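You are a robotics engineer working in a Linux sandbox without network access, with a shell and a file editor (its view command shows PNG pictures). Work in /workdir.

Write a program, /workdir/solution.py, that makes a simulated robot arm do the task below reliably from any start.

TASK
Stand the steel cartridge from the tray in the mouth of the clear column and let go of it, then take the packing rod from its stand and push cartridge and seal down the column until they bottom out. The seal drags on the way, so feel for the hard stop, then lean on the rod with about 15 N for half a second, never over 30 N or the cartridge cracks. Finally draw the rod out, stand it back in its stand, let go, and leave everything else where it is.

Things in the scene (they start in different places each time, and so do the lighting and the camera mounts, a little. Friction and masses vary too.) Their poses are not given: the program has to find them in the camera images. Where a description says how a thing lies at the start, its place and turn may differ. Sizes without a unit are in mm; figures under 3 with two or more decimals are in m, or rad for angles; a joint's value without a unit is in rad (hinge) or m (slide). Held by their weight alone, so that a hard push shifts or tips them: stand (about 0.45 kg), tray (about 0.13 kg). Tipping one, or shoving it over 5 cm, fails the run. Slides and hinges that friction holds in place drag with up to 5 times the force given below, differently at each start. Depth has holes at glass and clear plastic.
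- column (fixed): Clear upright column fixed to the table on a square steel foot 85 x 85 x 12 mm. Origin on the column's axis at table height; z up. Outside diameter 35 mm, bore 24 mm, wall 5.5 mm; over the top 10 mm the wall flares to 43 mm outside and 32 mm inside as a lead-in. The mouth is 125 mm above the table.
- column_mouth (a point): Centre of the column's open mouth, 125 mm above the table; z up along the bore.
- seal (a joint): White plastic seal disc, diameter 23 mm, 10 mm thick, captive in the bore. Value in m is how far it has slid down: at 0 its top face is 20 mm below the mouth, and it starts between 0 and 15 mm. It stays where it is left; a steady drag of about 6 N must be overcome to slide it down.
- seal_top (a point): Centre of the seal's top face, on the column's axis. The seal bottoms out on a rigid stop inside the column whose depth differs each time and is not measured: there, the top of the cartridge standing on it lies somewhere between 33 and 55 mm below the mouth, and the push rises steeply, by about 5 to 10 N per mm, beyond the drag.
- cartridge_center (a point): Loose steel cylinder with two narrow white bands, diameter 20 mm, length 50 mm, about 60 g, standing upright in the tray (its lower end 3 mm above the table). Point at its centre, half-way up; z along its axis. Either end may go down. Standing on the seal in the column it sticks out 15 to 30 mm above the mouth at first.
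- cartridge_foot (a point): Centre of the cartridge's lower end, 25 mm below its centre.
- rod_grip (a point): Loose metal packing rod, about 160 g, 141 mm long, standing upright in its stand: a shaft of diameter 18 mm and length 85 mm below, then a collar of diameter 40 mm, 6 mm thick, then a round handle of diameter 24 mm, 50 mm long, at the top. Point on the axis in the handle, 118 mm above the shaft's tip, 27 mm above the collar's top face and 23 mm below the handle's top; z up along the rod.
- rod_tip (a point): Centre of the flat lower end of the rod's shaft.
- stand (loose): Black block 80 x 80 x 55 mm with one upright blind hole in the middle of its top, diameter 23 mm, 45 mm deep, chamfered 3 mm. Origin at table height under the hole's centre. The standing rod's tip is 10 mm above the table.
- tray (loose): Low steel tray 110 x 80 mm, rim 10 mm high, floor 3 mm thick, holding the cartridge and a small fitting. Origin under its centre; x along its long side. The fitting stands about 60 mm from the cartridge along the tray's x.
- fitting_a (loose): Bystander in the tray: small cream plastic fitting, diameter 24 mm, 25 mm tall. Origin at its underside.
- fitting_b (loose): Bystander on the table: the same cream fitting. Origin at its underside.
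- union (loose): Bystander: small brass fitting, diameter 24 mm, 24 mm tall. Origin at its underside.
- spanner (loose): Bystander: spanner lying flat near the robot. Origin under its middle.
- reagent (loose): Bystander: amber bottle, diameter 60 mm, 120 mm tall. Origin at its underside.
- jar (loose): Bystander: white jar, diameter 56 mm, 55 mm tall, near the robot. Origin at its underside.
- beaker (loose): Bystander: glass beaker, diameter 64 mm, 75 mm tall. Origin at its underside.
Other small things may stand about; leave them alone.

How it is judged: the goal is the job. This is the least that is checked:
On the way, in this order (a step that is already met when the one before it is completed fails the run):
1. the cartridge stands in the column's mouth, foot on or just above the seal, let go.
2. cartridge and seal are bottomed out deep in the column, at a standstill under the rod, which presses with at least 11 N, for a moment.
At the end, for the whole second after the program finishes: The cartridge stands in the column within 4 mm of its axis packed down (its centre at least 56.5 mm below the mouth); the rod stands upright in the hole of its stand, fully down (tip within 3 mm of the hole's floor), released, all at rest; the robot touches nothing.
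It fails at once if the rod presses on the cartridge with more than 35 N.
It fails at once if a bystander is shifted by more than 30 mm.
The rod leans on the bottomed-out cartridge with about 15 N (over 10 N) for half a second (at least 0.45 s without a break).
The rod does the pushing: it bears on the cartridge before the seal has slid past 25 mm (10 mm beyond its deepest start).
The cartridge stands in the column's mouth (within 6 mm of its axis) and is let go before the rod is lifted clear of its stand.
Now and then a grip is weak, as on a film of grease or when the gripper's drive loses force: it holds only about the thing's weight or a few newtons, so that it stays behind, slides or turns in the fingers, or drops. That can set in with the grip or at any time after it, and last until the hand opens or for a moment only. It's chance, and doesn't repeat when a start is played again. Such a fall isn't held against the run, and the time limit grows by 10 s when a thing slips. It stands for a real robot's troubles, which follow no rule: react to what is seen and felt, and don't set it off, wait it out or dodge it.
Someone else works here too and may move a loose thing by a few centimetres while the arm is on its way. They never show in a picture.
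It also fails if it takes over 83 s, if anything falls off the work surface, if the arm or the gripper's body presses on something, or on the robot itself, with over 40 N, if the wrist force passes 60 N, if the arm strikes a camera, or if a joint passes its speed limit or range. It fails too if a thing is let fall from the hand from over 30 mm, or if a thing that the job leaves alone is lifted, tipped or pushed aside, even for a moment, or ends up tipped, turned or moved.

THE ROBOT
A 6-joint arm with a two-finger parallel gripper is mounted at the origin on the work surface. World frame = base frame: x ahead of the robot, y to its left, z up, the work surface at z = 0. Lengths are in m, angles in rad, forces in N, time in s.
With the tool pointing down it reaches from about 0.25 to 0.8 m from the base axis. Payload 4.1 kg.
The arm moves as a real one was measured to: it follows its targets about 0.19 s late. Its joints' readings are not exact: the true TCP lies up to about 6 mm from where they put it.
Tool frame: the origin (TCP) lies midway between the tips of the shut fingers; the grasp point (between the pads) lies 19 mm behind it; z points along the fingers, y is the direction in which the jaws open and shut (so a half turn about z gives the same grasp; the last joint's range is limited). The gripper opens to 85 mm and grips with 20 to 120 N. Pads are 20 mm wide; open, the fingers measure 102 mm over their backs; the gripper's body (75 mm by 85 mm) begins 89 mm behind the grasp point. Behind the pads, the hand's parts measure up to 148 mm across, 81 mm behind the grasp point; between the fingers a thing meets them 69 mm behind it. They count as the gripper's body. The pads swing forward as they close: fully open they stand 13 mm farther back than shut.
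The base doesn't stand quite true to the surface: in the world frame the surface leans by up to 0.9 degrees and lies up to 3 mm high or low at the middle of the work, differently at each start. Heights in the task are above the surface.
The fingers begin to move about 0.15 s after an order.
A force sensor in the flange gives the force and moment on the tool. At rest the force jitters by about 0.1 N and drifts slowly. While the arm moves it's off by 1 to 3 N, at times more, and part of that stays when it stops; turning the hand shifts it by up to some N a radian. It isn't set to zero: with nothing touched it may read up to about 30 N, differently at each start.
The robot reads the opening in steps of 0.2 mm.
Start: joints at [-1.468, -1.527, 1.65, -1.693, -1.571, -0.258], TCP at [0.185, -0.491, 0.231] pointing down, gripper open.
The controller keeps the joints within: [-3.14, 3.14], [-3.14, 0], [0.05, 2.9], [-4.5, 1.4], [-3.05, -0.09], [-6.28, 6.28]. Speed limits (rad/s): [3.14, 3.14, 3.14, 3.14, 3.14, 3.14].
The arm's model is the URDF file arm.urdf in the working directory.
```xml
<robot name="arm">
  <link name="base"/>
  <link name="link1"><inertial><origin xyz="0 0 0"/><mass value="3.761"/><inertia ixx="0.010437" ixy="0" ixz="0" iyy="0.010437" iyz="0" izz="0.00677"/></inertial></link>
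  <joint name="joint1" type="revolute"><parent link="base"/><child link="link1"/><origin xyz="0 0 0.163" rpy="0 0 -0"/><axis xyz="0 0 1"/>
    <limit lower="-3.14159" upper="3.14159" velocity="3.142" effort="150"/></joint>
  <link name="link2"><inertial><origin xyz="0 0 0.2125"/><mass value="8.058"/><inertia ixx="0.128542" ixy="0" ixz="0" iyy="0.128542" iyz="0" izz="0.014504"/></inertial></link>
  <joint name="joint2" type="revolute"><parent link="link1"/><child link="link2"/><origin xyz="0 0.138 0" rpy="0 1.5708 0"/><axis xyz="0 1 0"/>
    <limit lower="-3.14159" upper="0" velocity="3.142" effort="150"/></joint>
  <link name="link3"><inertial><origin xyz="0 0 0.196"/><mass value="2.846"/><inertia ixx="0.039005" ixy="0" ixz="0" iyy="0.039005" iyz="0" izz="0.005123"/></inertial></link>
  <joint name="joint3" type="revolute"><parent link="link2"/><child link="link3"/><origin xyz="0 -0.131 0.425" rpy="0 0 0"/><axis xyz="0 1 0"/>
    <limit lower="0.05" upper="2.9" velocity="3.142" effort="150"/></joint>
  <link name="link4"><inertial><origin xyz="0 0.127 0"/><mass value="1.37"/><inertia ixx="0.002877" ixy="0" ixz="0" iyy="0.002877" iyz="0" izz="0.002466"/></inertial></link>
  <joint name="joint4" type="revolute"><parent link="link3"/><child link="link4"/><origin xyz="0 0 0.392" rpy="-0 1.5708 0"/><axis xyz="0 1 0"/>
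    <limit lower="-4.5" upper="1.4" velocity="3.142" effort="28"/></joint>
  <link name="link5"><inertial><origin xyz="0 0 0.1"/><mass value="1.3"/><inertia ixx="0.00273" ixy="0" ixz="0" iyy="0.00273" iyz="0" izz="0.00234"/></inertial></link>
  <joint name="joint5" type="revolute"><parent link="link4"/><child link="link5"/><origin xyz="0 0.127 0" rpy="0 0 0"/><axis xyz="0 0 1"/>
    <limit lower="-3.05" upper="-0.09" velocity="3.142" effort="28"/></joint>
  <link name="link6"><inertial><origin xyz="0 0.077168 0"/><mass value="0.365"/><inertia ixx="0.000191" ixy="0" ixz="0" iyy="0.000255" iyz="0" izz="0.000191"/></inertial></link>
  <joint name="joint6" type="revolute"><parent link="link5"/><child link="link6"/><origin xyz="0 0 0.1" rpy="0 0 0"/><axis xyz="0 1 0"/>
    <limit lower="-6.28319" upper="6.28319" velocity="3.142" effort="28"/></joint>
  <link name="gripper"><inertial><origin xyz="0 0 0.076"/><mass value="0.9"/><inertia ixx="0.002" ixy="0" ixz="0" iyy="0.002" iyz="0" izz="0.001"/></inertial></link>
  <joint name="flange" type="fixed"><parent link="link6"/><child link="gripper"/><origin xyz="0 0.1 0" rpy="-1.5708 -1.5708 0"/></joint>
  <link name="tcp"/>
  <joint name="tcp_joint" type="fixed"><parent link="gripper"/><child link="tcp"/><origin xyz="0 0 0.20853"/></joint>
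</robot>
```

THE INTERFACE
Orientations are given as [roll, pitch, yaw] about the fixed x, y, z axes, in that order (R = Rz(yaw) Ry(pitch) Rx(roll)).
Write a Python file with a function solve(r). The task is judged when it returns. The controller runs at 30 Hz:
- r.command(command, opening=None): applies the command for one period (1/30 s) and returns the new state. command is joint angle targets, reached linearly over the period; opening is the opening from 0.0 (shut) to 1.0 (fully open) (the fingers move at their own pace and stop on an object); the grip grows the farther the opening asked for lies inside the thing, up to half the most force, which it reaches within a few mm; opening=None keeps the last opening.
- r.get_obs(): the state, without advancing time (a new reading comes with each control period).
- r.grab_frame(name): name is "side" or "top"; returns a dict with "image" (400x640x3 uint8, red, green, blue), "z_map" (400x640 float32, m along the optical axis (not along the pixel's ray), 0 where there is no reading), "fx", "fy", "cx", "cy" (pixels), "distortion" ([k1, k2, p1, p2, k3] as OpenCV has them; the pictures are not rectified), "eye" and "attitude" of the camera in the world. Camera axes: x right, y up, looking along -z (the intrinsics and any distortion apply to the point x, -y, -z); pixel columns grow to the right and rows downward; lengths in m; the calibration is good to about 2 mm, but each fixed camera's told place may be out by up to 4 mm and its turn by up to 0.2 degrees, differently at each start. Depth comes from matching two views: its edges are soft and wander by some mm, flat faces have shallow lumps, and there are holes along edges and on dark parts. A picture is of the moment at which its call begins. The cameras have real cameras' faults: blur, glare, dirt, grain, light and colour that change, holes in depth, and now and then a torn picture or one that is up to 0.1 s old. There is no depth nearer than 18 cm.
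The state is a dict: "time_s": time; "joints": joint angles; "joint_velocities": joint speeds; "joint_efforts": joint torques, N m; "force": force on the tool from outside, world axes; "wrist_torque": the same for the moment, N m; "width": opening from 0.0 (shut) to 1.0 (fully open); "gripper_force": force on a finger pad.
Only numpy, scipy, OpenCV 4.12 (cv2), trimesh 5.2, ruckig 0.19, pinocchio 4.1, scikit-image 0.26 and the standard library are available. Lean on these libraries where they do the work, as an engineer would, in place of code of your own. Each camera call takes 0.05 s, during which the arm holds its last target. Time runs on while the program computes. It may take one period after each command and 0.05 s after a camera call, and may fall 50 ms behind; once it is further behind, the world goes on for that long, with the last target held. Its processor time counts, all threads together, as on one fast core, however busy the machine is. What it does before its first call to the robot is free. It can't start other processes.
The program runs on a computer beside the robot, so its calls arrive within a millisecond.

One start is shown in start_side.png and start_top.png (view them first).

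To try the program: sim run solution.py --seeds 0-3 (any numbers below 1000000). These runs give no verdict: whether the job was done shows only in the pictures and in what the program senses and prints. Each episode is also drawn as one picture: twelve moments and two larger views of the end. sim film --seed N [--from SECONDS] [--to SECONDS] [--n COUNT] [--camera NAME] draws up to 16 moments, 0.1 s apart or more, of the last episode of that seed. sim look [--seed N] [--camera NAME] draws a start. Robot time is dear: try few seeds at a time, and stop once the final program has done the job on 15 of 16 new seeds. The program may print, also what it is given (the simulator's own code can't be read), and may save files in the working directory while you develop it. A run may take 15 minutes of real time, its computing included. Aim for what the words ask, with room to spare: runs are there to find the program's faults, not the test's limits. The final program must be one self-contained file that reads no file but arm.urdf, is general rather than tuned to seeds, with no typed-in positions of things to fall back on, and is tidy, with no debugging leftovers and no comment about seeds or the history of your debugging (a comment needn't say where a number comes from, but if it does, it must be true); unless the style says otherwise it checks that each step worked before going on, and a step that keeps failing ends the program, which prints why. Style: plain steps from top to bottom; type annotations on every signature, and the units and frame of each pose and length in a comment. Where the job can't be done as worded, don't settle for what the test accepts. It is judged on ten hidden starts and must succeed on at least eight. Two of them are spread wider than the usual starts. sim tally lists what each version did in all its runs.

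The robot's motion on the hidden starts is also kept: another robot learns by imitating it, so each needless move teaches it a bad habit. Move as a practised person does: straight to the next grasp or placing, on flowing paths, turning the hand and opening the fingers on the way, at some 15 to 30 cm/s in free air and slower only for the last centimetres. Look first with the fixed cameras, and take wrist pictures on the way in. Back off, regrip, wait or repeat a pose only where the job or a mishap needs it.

View /workdir/start_side.png

View /workdir/start_top.png

```bash
cd /workdir; ls -la; cat arm.urdf; sim --help; sim run --help; sim look --help; sim film --help; nproc; python -V
```

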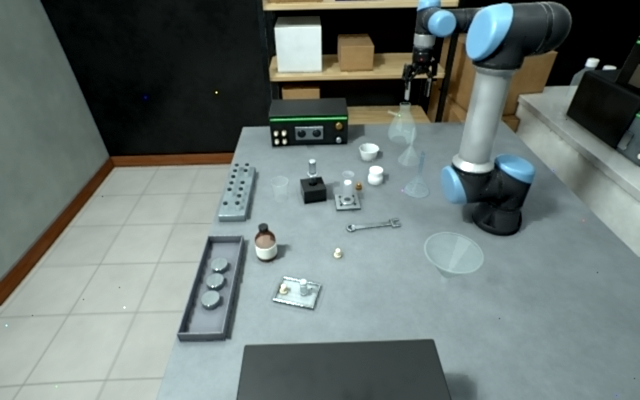

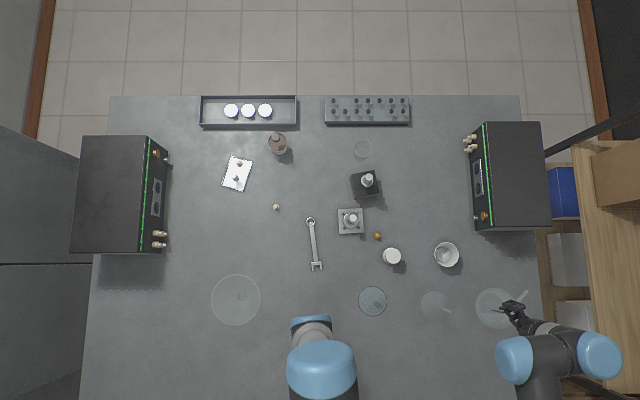

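```text
total 668
drwxr-xr-x  3 agent agent   4096 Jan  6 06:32 .
drwxr-xr-x 23 root  root    4096 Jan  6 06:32 ..
-rw-r--r--  1 agent agent   2854 Jan  1  1970 arm.urdf
drwxr-xr-x  2 agent agent   4096 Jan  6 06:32 pics
-rw-r--r--  1 agent agent 291943 Jan  1  1970 start_side.png
-rw-r--r--  1 agent agent 369581 Jan  1  1970 start_top.png
<robot name="arm">
  <link name="base"/>
  <link name="link1"><inertial><origin xyz="0 0 0"/><mass value="3.761"/><inertia ixx="0.010437" ixy="0" ixz="0" iyy="0.010437" iyz="0" izz="0.00677"/></inertial></link>
  <joint name="joint1" type="revolute"><parent link="base"/><child link="link1"/><origin xyz="0 0 0.163" rpy="0 0 -0"/><axis xyz="0 0 1"/>
    <limit lower="-3.14159" upper="3.14159" velocity="3.142" effort="150"/></joint>
  <link name="link2"><inertial><origin xyz="0 0 0.2125"/><mass value="8.058"/><inertia ixx="0.128542" ixy="0" ixz="0" iyy="0.128542" iyz="0" izz="0.014504"/></inertial></link>
  <joint name="joint2" type="revolute"><parent link="link1"/><child link="link2"/><origin xyz="0 0.138 0" rpy="0 1.5708 0"/><axis xyz="0 1 0"/>
    <limit lower="-3.14159" upper="0" velocity="3.142" effort="150"/></joint>
  <link name="link3"><inertial><origin xyz="0 0 0.196"/><mass value="2.846"/><inertia ixx="0.039005" ixy="0" ixz="0" iyy="0.039005" iyz="0" izz="0.005123"/></inertial></link>
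  <joint name="joint3" type="revolute"><parent link="link2"/><child link="link3"/><origin xyz="0 -0.131 0.425" rpy="0 0 0"/><axis xyz="0 1 0"/>
    <limit lower="0.05" upper="2.9" velocity="3.142" effort="150"/></joint>
  <link name="link4"><inertial><origin xyz="0 0.127 0"/><mass value="1.37"/><inertia ixx="0.002877" ixy="0" ixz="0" iyy="0.002877" iyz="0" izz="0.002466"/></inertial></link>
  <joint name="joint4" type="revolute"><parent link="link3"/><child link="link4"/><origin xyz="0 0 0.392" rpy="-0 1.5708 0"/><axis xyz="0 1 0"/>
    <limit lower="-4.5" upper="1.4" velocity="3.142" effort="28"/></joint>
  <link name="link5"><inertial><origin xyz="0 0 0.1"/><mass value="1.3"/><inertia ixx="0.00273" ixy="0" ixz="0" iyy="0.00273" iyz="0" izz="0.00234"/></inertial></link>
  <joint name="joint5" type="revolute"><parent link="link4"/><child link="link5"/><origin xyz="0 0.127 0" rpy="0 0 0"/><axis xyz="0 0 1"/>
    <limit lower="-3.05" upper="-0.09" velocity="3.142" effort="28"/></joint>
  <link name="link6"><inertial><origin xyz="0 0.077168 0"/><mass value="0.365"/><inertia ixx="0.000191" ixy="0" ixz="0" iyy="0.000255" iyz="0" izz="0.000191"/></inertial></link>
  <joint name="joint6" type="revolute"><parent link="link5"/><child link="link6"/><origin xyz="0 0 0.1" rpy="0 0 0"/><axis xyz="0 1 0"/>
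    <limit lower="-6.28319" upper="6.28319" velocity="3.142" effort="28"/></joint>
  <link name="gripper"><inertial><origin xyz="0 0 0.076"/><mass value="0.9"/><inertia ixx="0.002" ixy="0" ixz="0" iyy="0.002" iyz="0" izz="0.001"/></inertial></link>
  <joint name="flange" type="fixed"><parent link="link6"/><child link="gripper"/><origin xyz="0 0.1 0" rpy="-1.5708 -1.5708 0"/></joint>
  <link name="tcp"/>
  <joint name="tcp_joint" type="fixed"><parent link="gripper"/><child link="tcp"/><origin xyz="0 0 0.20853"/></joint>
</robot>usage: sim [-h] {run,look,film,tally} ...

positional arguments:
  {run,look,film,tally}

options:
  -h, --help            show this help message and exit
usage: sim run [-h] [--seeds SEEDS] [--film] program

positional arguments:
  program

options:
  -h, --help     show this help message and exit
  --seeds SEEDS
  --film
usage: sim look [-h] [--seed SEED] [--camera CAMERA]

options:
  -h, --help       show this help message and exit
  --seed SEED
  --camera CAMERA
usage: sim film [-h] [--seed SEED] [--from START] [--to STOP] [--n N]
                [--camera CAMERA]

options:
  -h, --help       show this help message and exit
  --seed SEED
  --from START
  --to STOP
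  --n N
  --camera CAMERA
4
Python 3.13.15
```

```bash
cd /workdir; mkdir -p dev data; cat > dev/cap.py <<'E'
import pickle, time, numpy as np, os
def solve(r):
    o=r.get_obs(); print(o)
    fr={n:[] for n in ("top","side")}
    for i in range(5):
        for n in fr: fr[n].append(r.grab_frame(n))
    print(r.get_obs())
    for n in fr: print({k:v for k,v in fr[n][0].items() if k not in("image","z_map")})
    pickle.dump(fr,open(f"/workdir/data/cap_{time.time_ns()}.pkl","wb"))
E
time sim run dev/cap.py --seeds 0-3; ls data pics
```

```text
seed 0: ran (1.8 s)
  peaks (forces smoothed over 0.04 s; joint_speed as a share of its limit): {'wrist_N': 0.03, 'joint_speed': 0.0}
  printed:
    {'time_s': 0.0, 'joints': array([-1.468104, -1.527096,  1.649604, -1.6932  , -1.5708  , -0.258108]), 'joint_velocities': array([ 0.00100325, -0.00038969, -0.00134121, -0.00066358, -0.00043816,
           -0.00049768]), 'joint_efforts': array([-1.39747580e-01, -2.47509825e+01, -2.29644375e+01, -2.51668425e+00,
           -9.29158197e-03,  2.18164718e-03]), 'force': array([  4.80582365,   8.70653022, -14.54961175]), 'wrist_torque': array([ 0.28154604, -0.02796178,  0.07749331]), 'gripper_force': 0.0, 'width': 1.0007259953161591}
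    {'time_s': 0.5, 'joints': array([-1.468092, -1.527096,  1.649604, -1.6932  , -1.5708  , -0.258096]), 'joint_velocities': array([ 0.0009616 , -0.00087324,  0.00104948, -0.00091395,  0.00037725,
           -0.00104509]), 'joint_efforts': array([-1.37208012e-01, -2.47651473e+01, -2.29597122e+01, -2.50997257e+00,
           -1.04104900e-02,  7.96781617e-03]), 'force': array([  4.82244274,   8.57864139, -14.54537676]), 'wrist_torque': array([ 0.27659882, -0.01916238,  0.08475924]), 'gripper_force': 0.0, 'width': 1.0007259953161591}
    {'fx': 366.35, 'fy': 366.46, 'cx': 321.98, 'cy': 193.03, 'distortion': array([-0.0326 ,  0.03686, -0.00016, -0.00024, -0.01284]), 'eye': array([ 0.33332612, -0.02432398,  1.21858347]), 'attitude': array([ 0.21104885,  0.01039324, -1.59478563])}
    {'fx': 363.35555555555555, 'fy': 363.35555555555555, 'cx': 319.5, 'cy': 199.5, 'distortion': array([-0.05,  0.06,  0.  ,  0.  ,  0.  ]), 'eye': array([0.60419368, 0.89382342, 0.79269734]), 'attitude': array([ 0.92194181, -0.01614177,  3.12232952])}
seed 1: ran (1.8 s)
  peaks (forces smoothed over 0.04 s; joint_speed as a share of its limit): {'wrist_N': 0.02, 'joint_speed': 0.0}
  printed:
    {'time_s': 0.0, 'joints': array([-1.468104, -1.527096,  1.649604, -1.6932  , -1.5708  , -0.258096]), 'joint_velocities': array([-0.00060772,  0.00061285, -0.00111408, -0.00070362,  0.00198174,
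            0.00071132]), 'joint_efforts': array([ 3.18855882e-01, -2.50785482e+01, -2.29266415e+01, -2.50252789e+00,
            1.88173426e-02,  5.05738570e-03]), 'force': array([ 1.15004816, -8.67825948, -3.76201486]), 'wrist_torque': array([0.02798664, 0.00554232, 0.01445783]), 'gripper_force': 0.0, 'width': 1.0007259953161591}
    {'time_s': 0.5, 'joints': array([-1.468092, -1.527096,  1.649604, -1.6932  , -1.5708  , -0.258096]), 'joint_velocities': array([ 5.61963148e-04, -8.91153735e-04, -8.62607813e-04,  1.64809664e-04,
           -1.80754846e-04, -4.15213075e-05]), 'joint_efforts': array([ 3.03541806e-01, -2.50821945e+01, -2.29199288e+01, -2.50054488e+00,
            1.66178486e-02,  2.92816111e-03]), 'force': array([ 1.37879176, -8.78653124, -3.44054359]), 'wrist_torque': array([0.00968351, 0.00325706, 0.00215087]), 'gripper_force': 0.0, 'width': 1.0007259953161591}
    {'fx': 366.35, 'fy': 366.46, 'cx': 321.98, 'cy': 193.03, 'distortion': array([-0.0326 ,  0.03686, -0.00016, -0.00024, -0.01284]), 'eye': array([ 0.33338678, -0.00331252,  1.24146402]), 'attitude': array([ 0.20673056,  0.00696455, -1.61089957])}
    {'fx': 363.35555555555555, 'fy': 363.35555555555555, 'cx': 319.5, 'cy': 199.5, 'distortion': array([-0.05,  0.06,  0.  ,  0.  ,  0.  ]), 'eye': array([0.61338914, 0.91560169, 0.79525556]), 'attitude': array([0.9228819 , 0.00569652, 3.09304549])}
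seed 2: ran (1.8 s)
  peaks (forces smoothed over 0.04 s; joint_speed as a share of its limit): {'wrist_N': 0.02, 'joint_speed': 0.0}
  printed:
    {'time_s': 0.0, 'joints': array([-1.468092, -1.527096,  1.649604, -1.6932  , -1.5708  , -0.258096]), 'joint_velocities': array([-0.0002021 , -0.00088485,  0.00098046,  0.00111797,  0.00109311,
           -0.00134936]), 'joint_efforts': array([-2.43803016e-01, -2.46912549e+01, -2.29713386e+01, -2.51975655e+00,
           -1.39741324e-02, -3.94956713e-03]), 'force': array([ -0.36405975,  -2.99611611, -12.58669817]), 'wrist_torque': array([ 0.07394952, -0.18728109,  0.04411012]), 'gripper_force': 0.0, 'width': 1.0007259953161591}
    {'time_s': 0.5, 'joints': array([-1.468104, -1.527096,  1.649604, -1.6932  , -1.5708  , -0.258096]), 'joint_velocities': array([-0.00136426,  0.00078755, -0.00023854,  0.00047541, -0.00064908,
            0.00060512]), 'joint_efforts': array([-2.51462911e-01, -2.46904171e+01, -2.29733023e+01, -2.51817059e+00,
           -1.11528464e-02,  2.42901543e-03]), 'force': array([ -0.57577225,  -2.96626976, -12.77194079]), 'wrist_torque': array([ 0.08049518, -0.1971819 ,  0.05075159]), 'gripper_force': 0.0, 'width': 1.0007259953161591}
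    {'fx': 366.35, 'fy': 366.46, 'cx': 321.98, 'cy': 193.03, 'distortion': array([-0.0326 ,  0.03686, -0.00016, -0.00024, -0.01284]), 'eye': array([3.24378881e-01, 6.63140522e-04, 1.24058462e+00]), 'attitude': array([ 0.21689014,  0.00760065, -1.67460954])}
    {'fx': 363.35555555555555, 'fy': 363.35555555555555, 'cx': 319.5, 'cy': 199.5, 'distortion': array([-0.05,  0.06,  0.  ,  0.  ,  0.  ]), 'eye': array([0.59705551, 0.90908722, 0.82713109]), 'attitude': array([ 9.05717646e-01, -1.46763659e-03,  3.13284821e+00])}
seed 3: ran (1.8 s)
  peaks (forces smoothed over 0.04 s; joint_speed as a share of its limit): {'wrist_N': 0.03, 'joint_speed': 0.0}
  printed:
    {'time_s': 0.0, 'joints': array([-1.468104, -1.527096,  1.649604, -1.6932  , -1.5708  , -0.258096]), 'joint_velocities': array([-1.05216354e-03,  6.61439043e-04, -9.72803332e-06,  1.48059963e-03,
           -4.78905939e-04, -6.47024263e-04]), 'joint_efforts': array([-4.20702385e-01, -2.49954734e+01, -2.29398552e+01, -2.50104680e+00,
           -3.08763284e-02, -7.54205688e-04]), 'force': array([4.22447499, 0.24128647, 0.89897633]), 'wrist_torque': array([-0.01326349, -0.05395122,  0.04119446]), 'gripper_force': 0.0, 'width': 1.0007259953161591}
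    {'time_s': 0.5, 'joints': array([-1.468104, -1.527096,  1.649604, -1.6932  , -1.5708  , -0.258108]), 'joint_velocities': array([-8.75276320e-04,  3.24848588e-04, -3.87780385e-04, -6.87606165e-05,
           -1.22739994e-03,  6.66155479e-04]), 'joint_efforts': array([-4.17781632e-01, -2.49936541e+01, -2.29372183e+01, -2.49698911e+00,
           -3.68443503e-02, -6.86204437e-03]), 'force': array([4.21527886, 0.18978735, 0.65177264]), 'wrist_torque': array([-0.00800872, -0.0505691 ,  0.03124447]), 'gripper_force': 0.0, 'width': 1.0007259953161591}
    {'fx': 366.35, 'fy': 366.46, 'cx': 321.98, 'cy': 193.03, 'distortion': array([-0.0326 ,  0.03686, -0.00016, -0.00024, -0.01284]), 'eye': array([ 0.32245468, -0.00869779,  1.23715704]), 'attitude': array([ 0.19956161,  0.01109942, -1.54769427])}
    {'fx': 363.35555555555555, 'fy': 363.35555555555555, 'cx': 319.5, 'cy': 199.5, 'distortion': array([-0.05,  0.06,  0.  ,  0.  ,  0.  ]), 'eye': array([0.57192068, 0.9189669 , 0.78407015]), 'attitude': array([0.95148334, 0.00707416, 3.12140533])}
4 run
data:
cap_1799217188649183298.pkl
cap_1799217188813267335.pkl
cap_1799217189385613867.pkl
cap_1799217190958297116.pkl

pics:

real	0m28.649s
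user	0m0.073s
sys	0m0.021s
```

```bash
cd /workdir; cat > dev/v.py <<'E'
import pickle,glob,numpy as np,cv2,sys
from scipy.spatial.transform import Rotation as Ro
def load(f): return pickle.load(open(f,'rb'))
def K(f): return np.array([[f['fx'],0,f['cx']],[0,f['fy'],f['cy']],[0,0,1]])
def Rc(f): return Ro.from_euler('xyz',f['attitude']).as_matrix()@np.diag([1,-1,-1])
def cloud(f,z=None):
    z=f['z_map'] if z is None else z
    u,v=np.meshgrid(np.arange(640),np.arange(400))
    n=cv2.undistortPoints(np.stack([u,v],-1).reshape(-1,1,2).astype(float),K(f),f['distortion']).reshape(400,640,2)
    d=np.dstack([n,np.ones((400,640))])@Rc(f).T
    P=f['eye']+d*z[...,None]; P[z==0]=np.nan
    return P
def proj(f,P):
    P=np.asarray(P,float).reshape(-1,3)
    return cv2.projectPoints((P-f['eye'])@Rc(f),np.zeros(3),np.zeros(3),K(f),f['distortion'])[0][:,0]
def hm(P,lo=-.01,hi=.16):
    h=np.nan_to_num((P[...,2]-lo)/(hi-lo)); c=cv2.applyColorMap((np.clip(h,0,1)*255).astype(np.uint8),cv2.COLORMAP_TURBO); c[np.isnan(P[...,2])]=0; return c
E
cat > dev/a.py <<'E'
from v import *
for i,fn in enumerate(sorted(glob.glob('../data/cap*'))):
    d=load(fn); rows=[]
    for n,(x0,y0,x1,y1) in (('top',(190,110,450,290)),('side',(210,140,470,320))):
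        f=d[n][0]
        rows.append(np.hstack([cv2.resize(a[y0:y1,x0:x1],None,fx=3.5,fy=3.5,interpolation=cv2.INTER_CUBIC) for a in (f['image'][...,::-1],hm(cloud(f)))]))
    cv2.imwrite(f'../pics/a{i}.png',np.vstack(rows))
E
cd dev; python a.py
```

View /workdir/pics/a0.png

View /workdir/pics/a1.png

View /workdir/pics/a2.png

View /workdir/pics/a3.png

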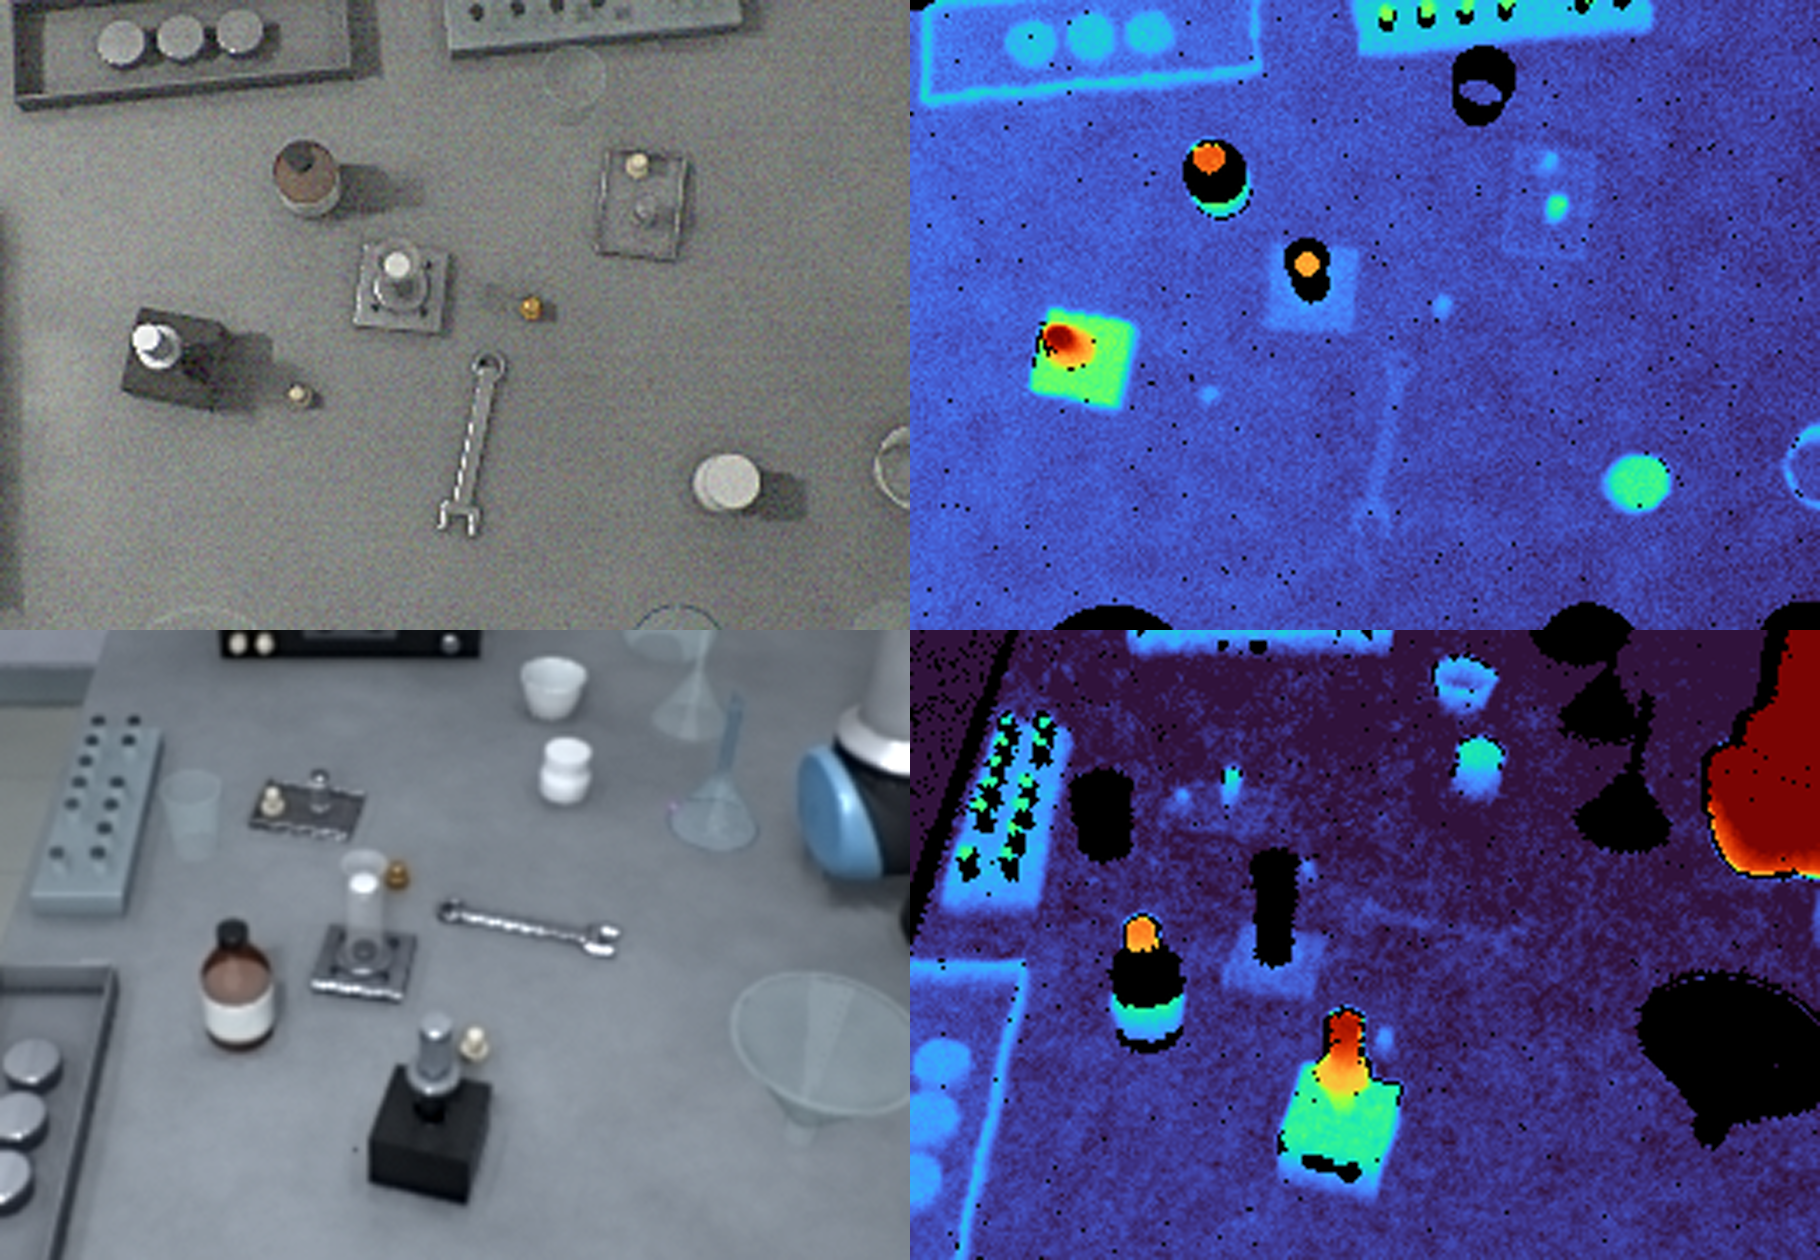

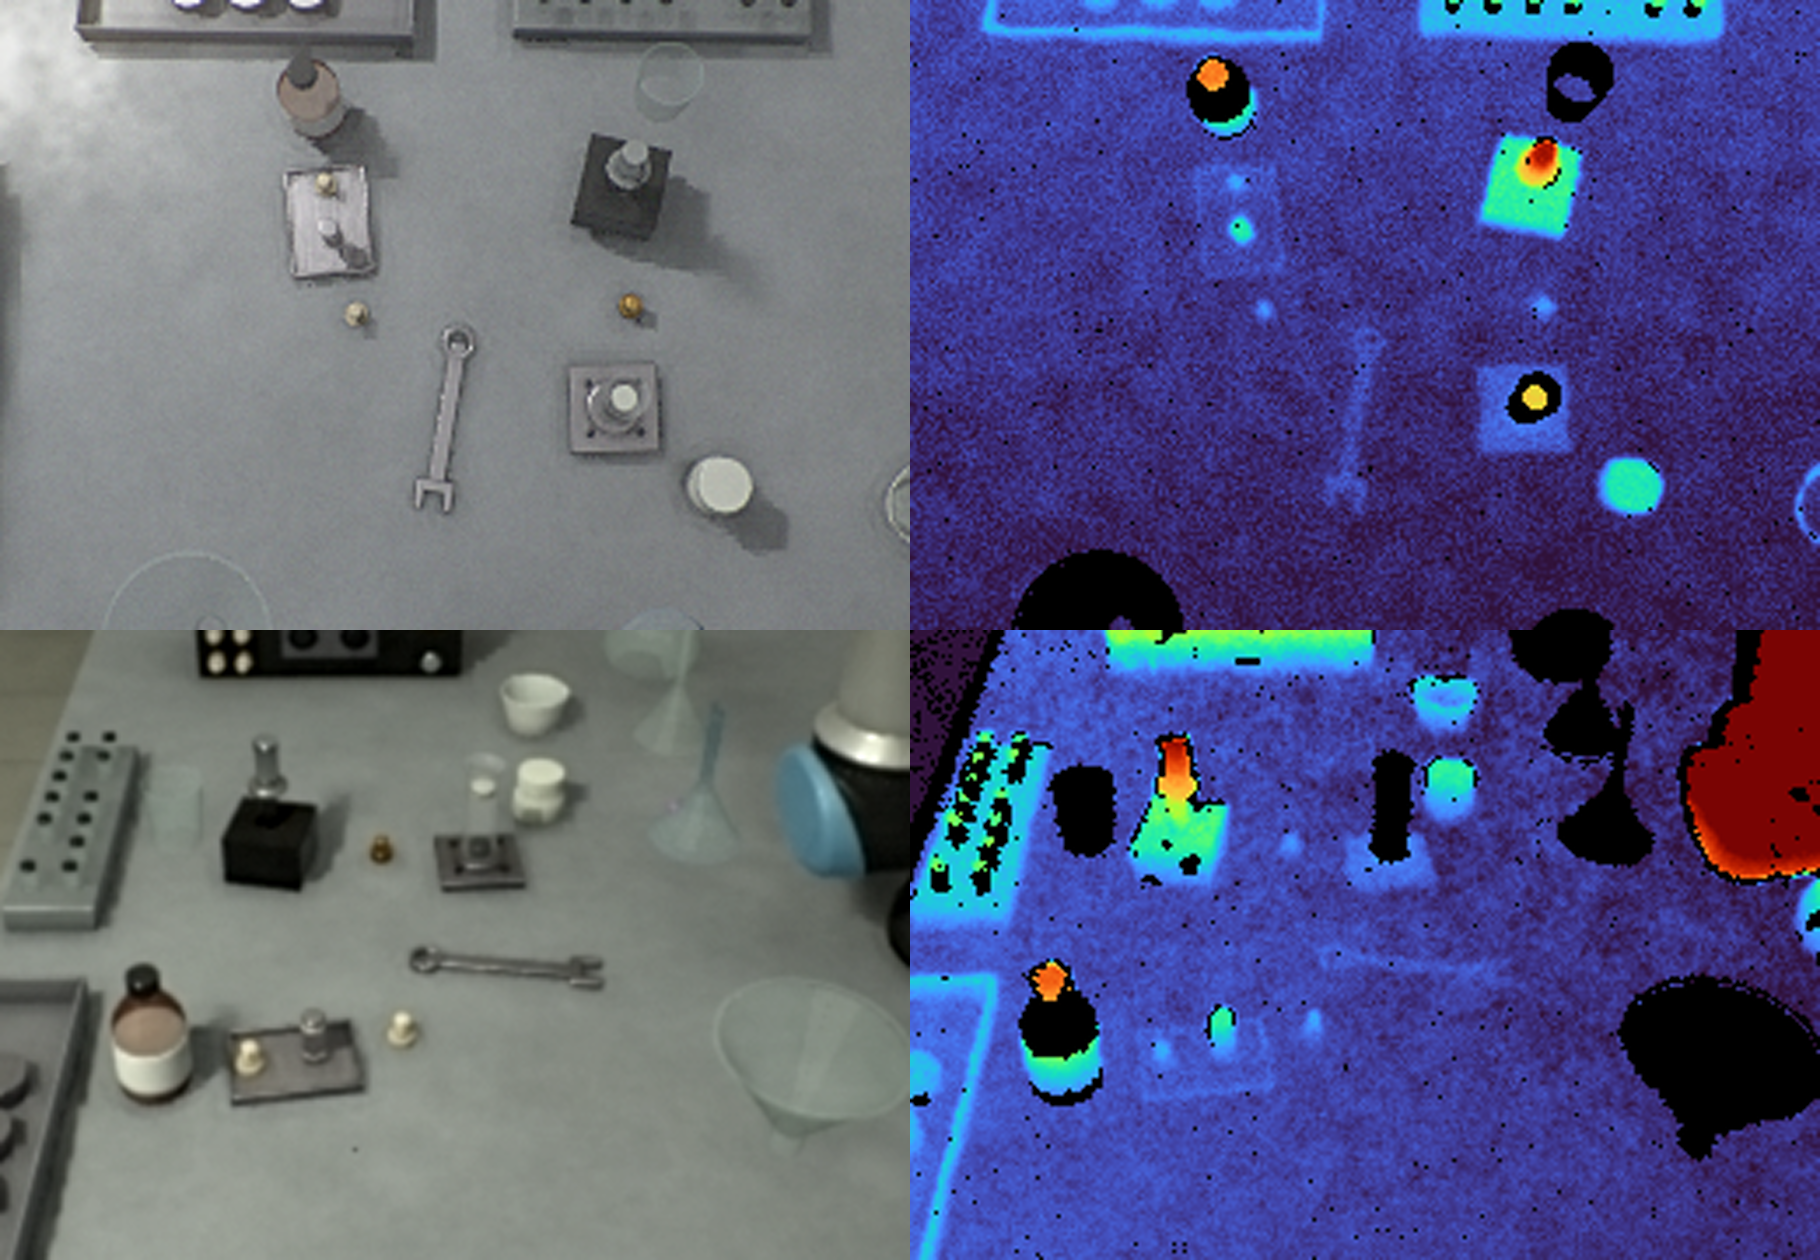

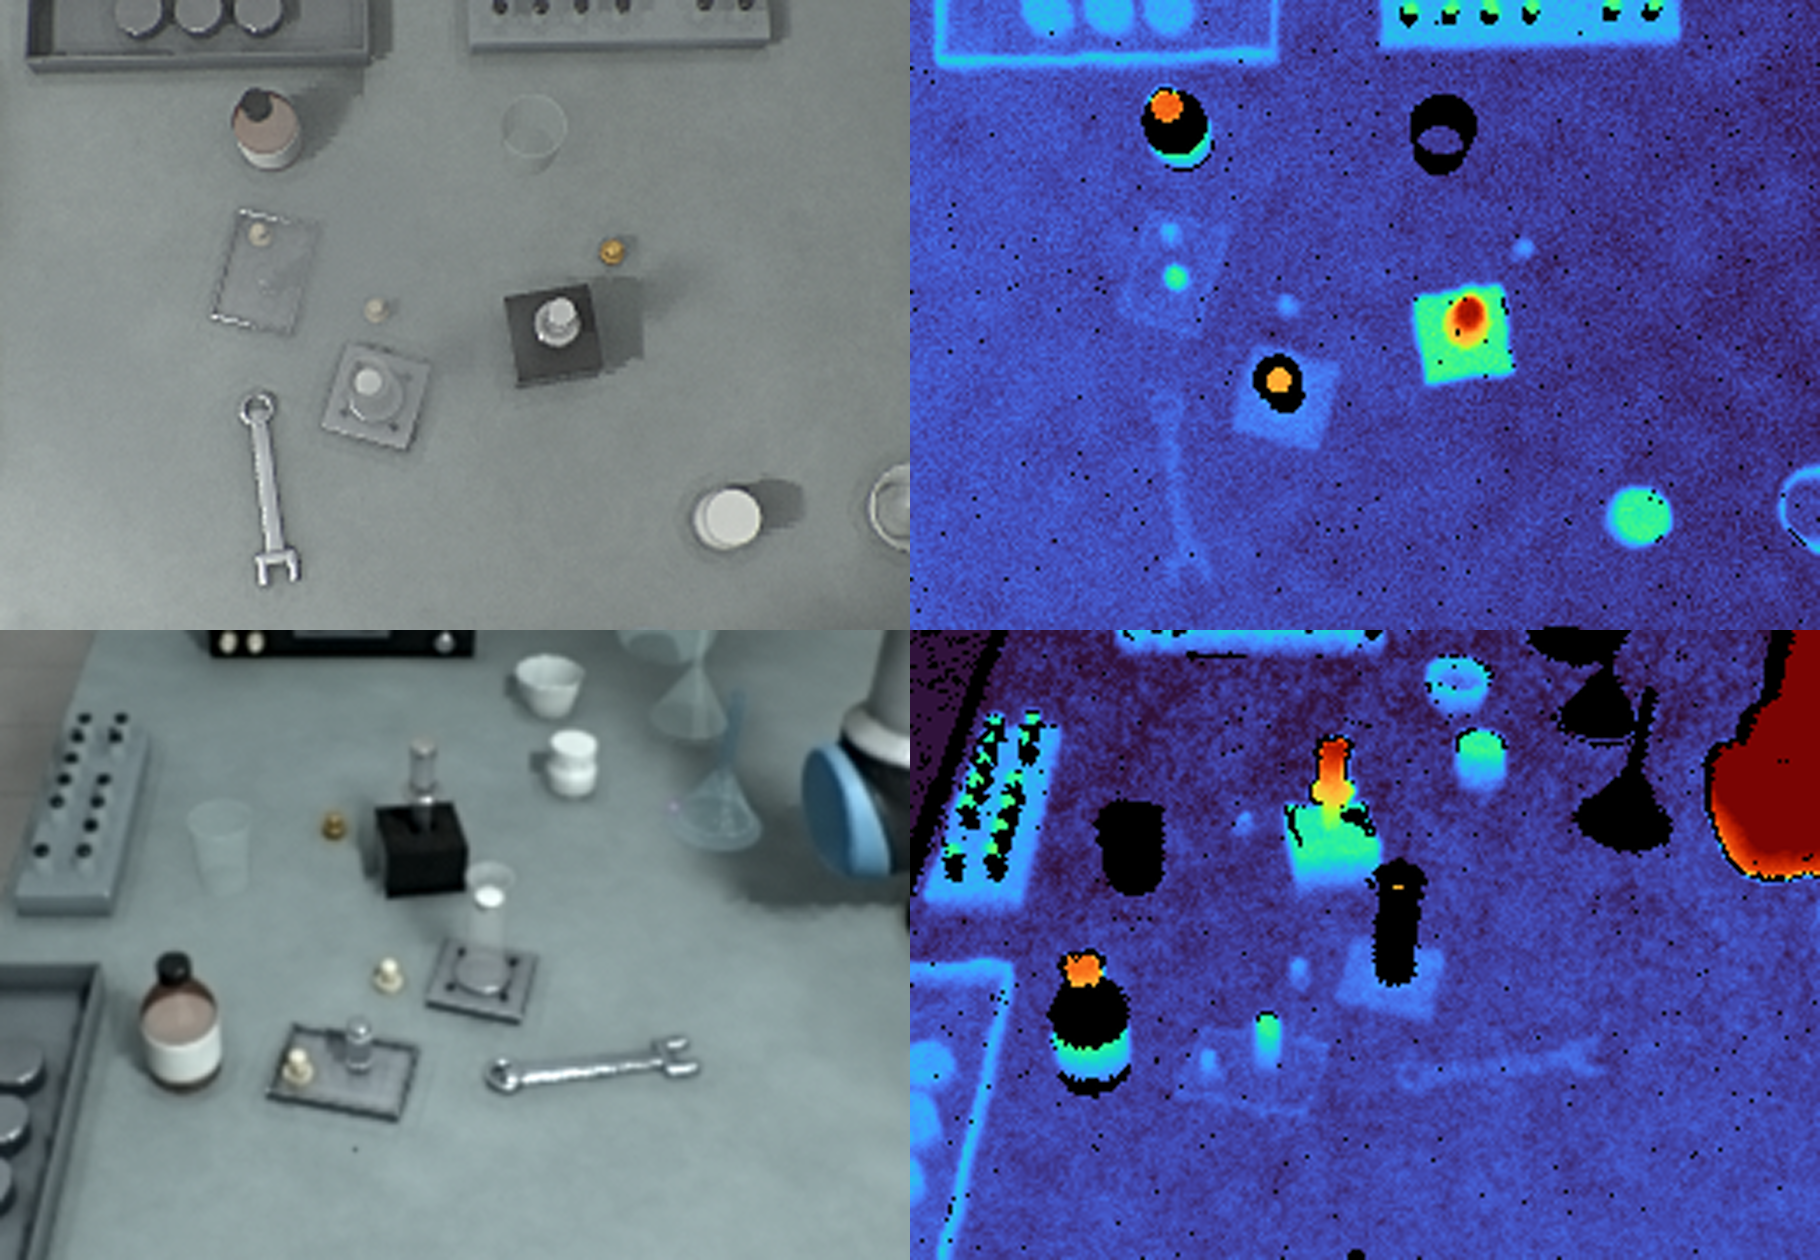

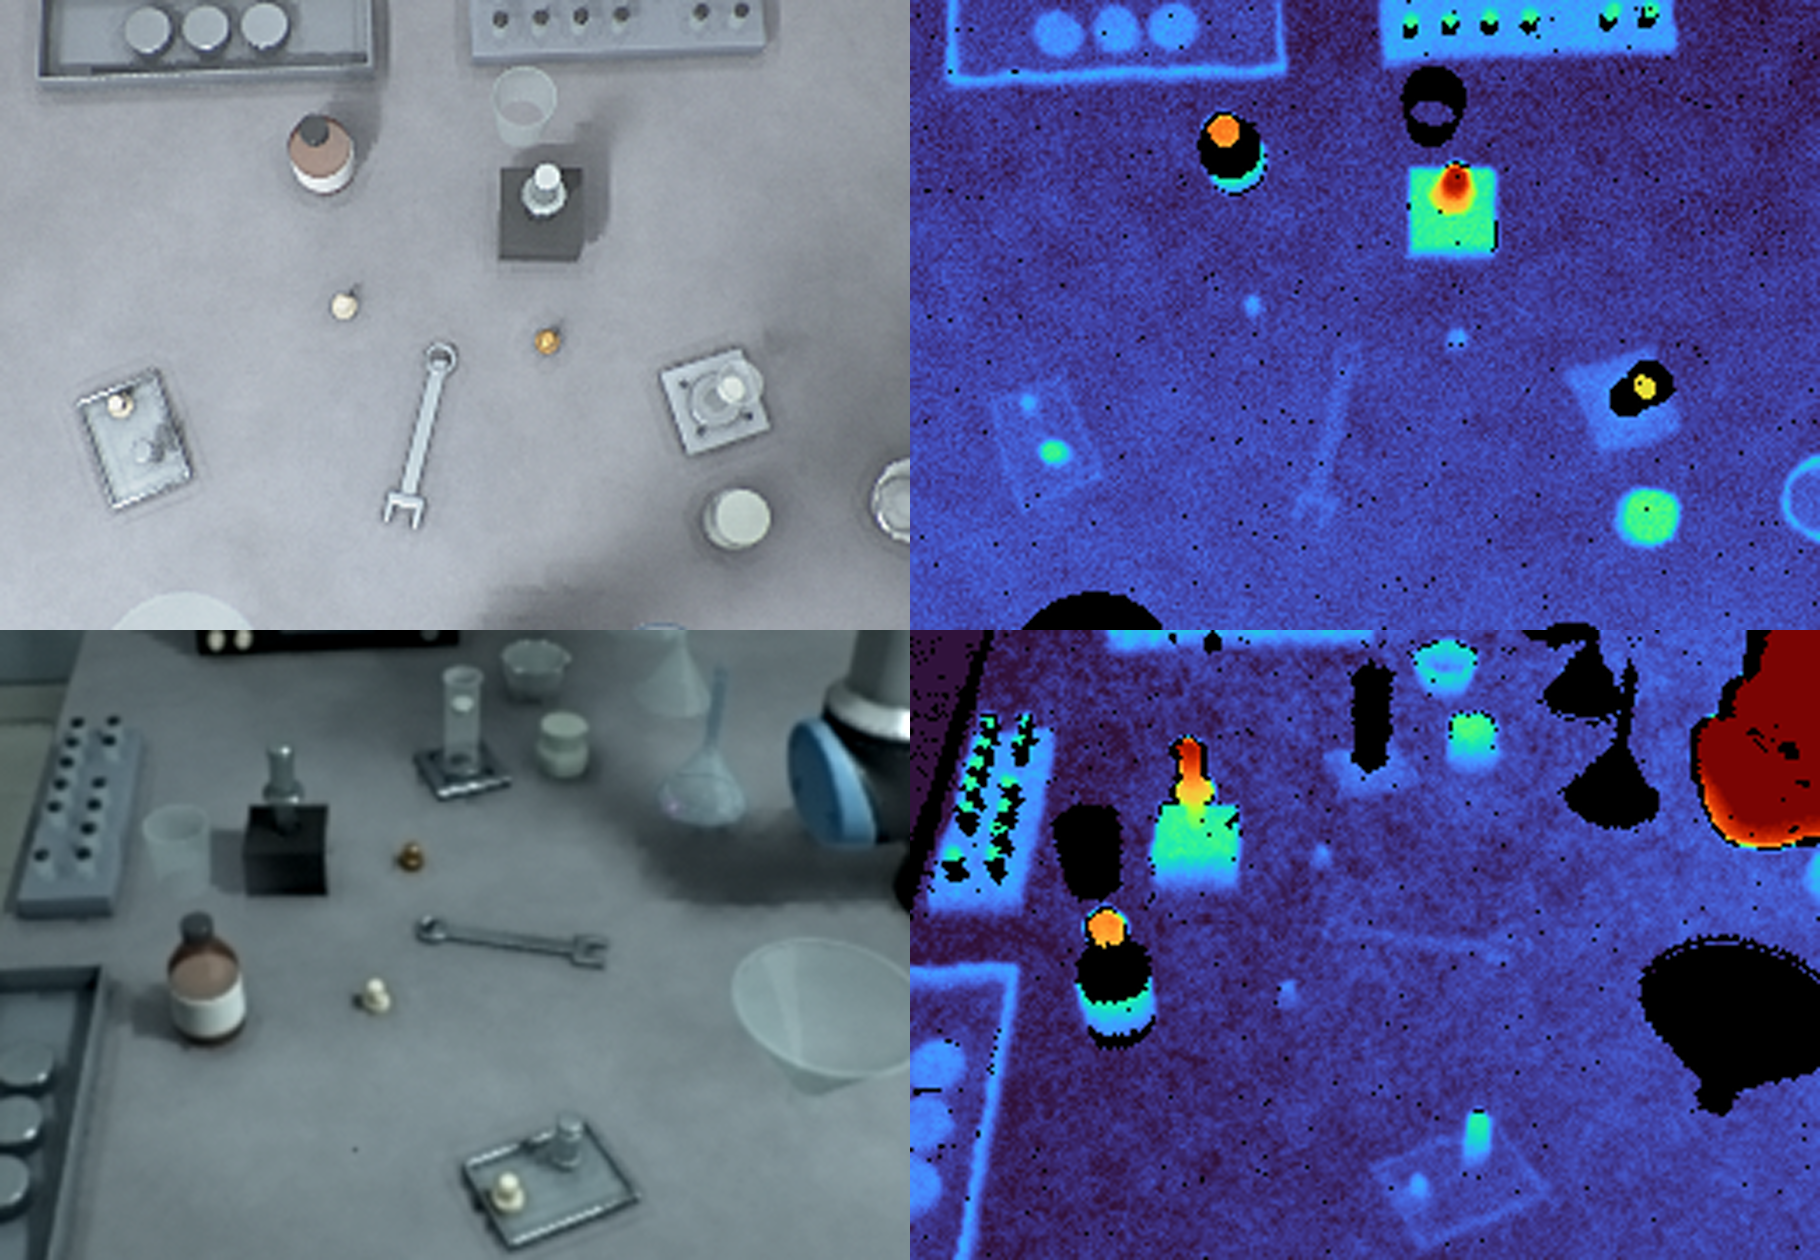

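```bash
cd /workdir/dev; cat > b.py <<'E'
from v import *
np.set_printoptions(precision=4,suppress=True,linewidth=200)
import warnings; warnings.simplefilter('ignore')
ims=[]
for i,fn in enumerate(sorted(glob.glob('../data/cap*'))):
    d=load(fn); row=[]
    for n in ('top','side'):
        Z=np.stack([f['z_map'] for f in d[n]]); Z[Z==0]=np.nan
        f=d[n][0]; P=cloud(f,np.nan_to_num(np.nanmean(Z,0)))
        m=(P[...,0]>.2)&(P[...,0]<.8)&(abs(P[...,1])<.45)&(abs(P[...,2])<.03)
        Q=P[m]; A=np.c_[Q[:,0]-.5,Q[:,1],np.ones(len(Q))]; k=np.ones(len(Q),bool)
        for t in (.015,.008,.005,.005,.005):
            c=np.linalg.lstsq(A[k],Q[k,2],rcond=None)[0]; e=Q[:,2]-A@c; k=abs(e)<t
        print(i,n,c,'res',e[k].std(),'temporal',np.nanmedian(np.nanstd(Z,0,ddof=1)[m]))
        P[...,2]-=(P[...,0]-.5)*c[0]+P[...,1]*c[1]+c[2]
        row.append(hm(P,-.012,.02))
    ims.append(np.hstack(row))
cv2.imwrite('../pics/b.png',np.vstack(ims))
E
python b.py
```

View /workdir/pics/b.png

```text
0 top [0.0052 0.0102 0.0039] res 0.0014544309564844997 temporal 0.0023255544
0 side [ 0.0061  0.0114 -0.0054] res 0.0014900252479304286 temporal 0.0028550862
1 top [ 0.0149  0.0023 -0.0036] res 0.0014695115767526413 temporal 0.002354081
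1 side [0.015  0.0004 0.0007] res 0.0014081443206022796 temporal 0.0026858188
2 top [-0.0005  0.0098  0.0016] res 0.0014259011408796639 temporal 0.0022607392
2 side [-0.0036  0.01   -0.0001] res 0.0014264204466451762 temporal 0.0026514945
3 top [-0.014   0.0031  0.0012] res 0.0014679152894495947 temporal 0.00233057
3 side [-0.0146 -0.0015 -0.001 ] res 0.0014761670643439074 temporal 0.0027643943
```

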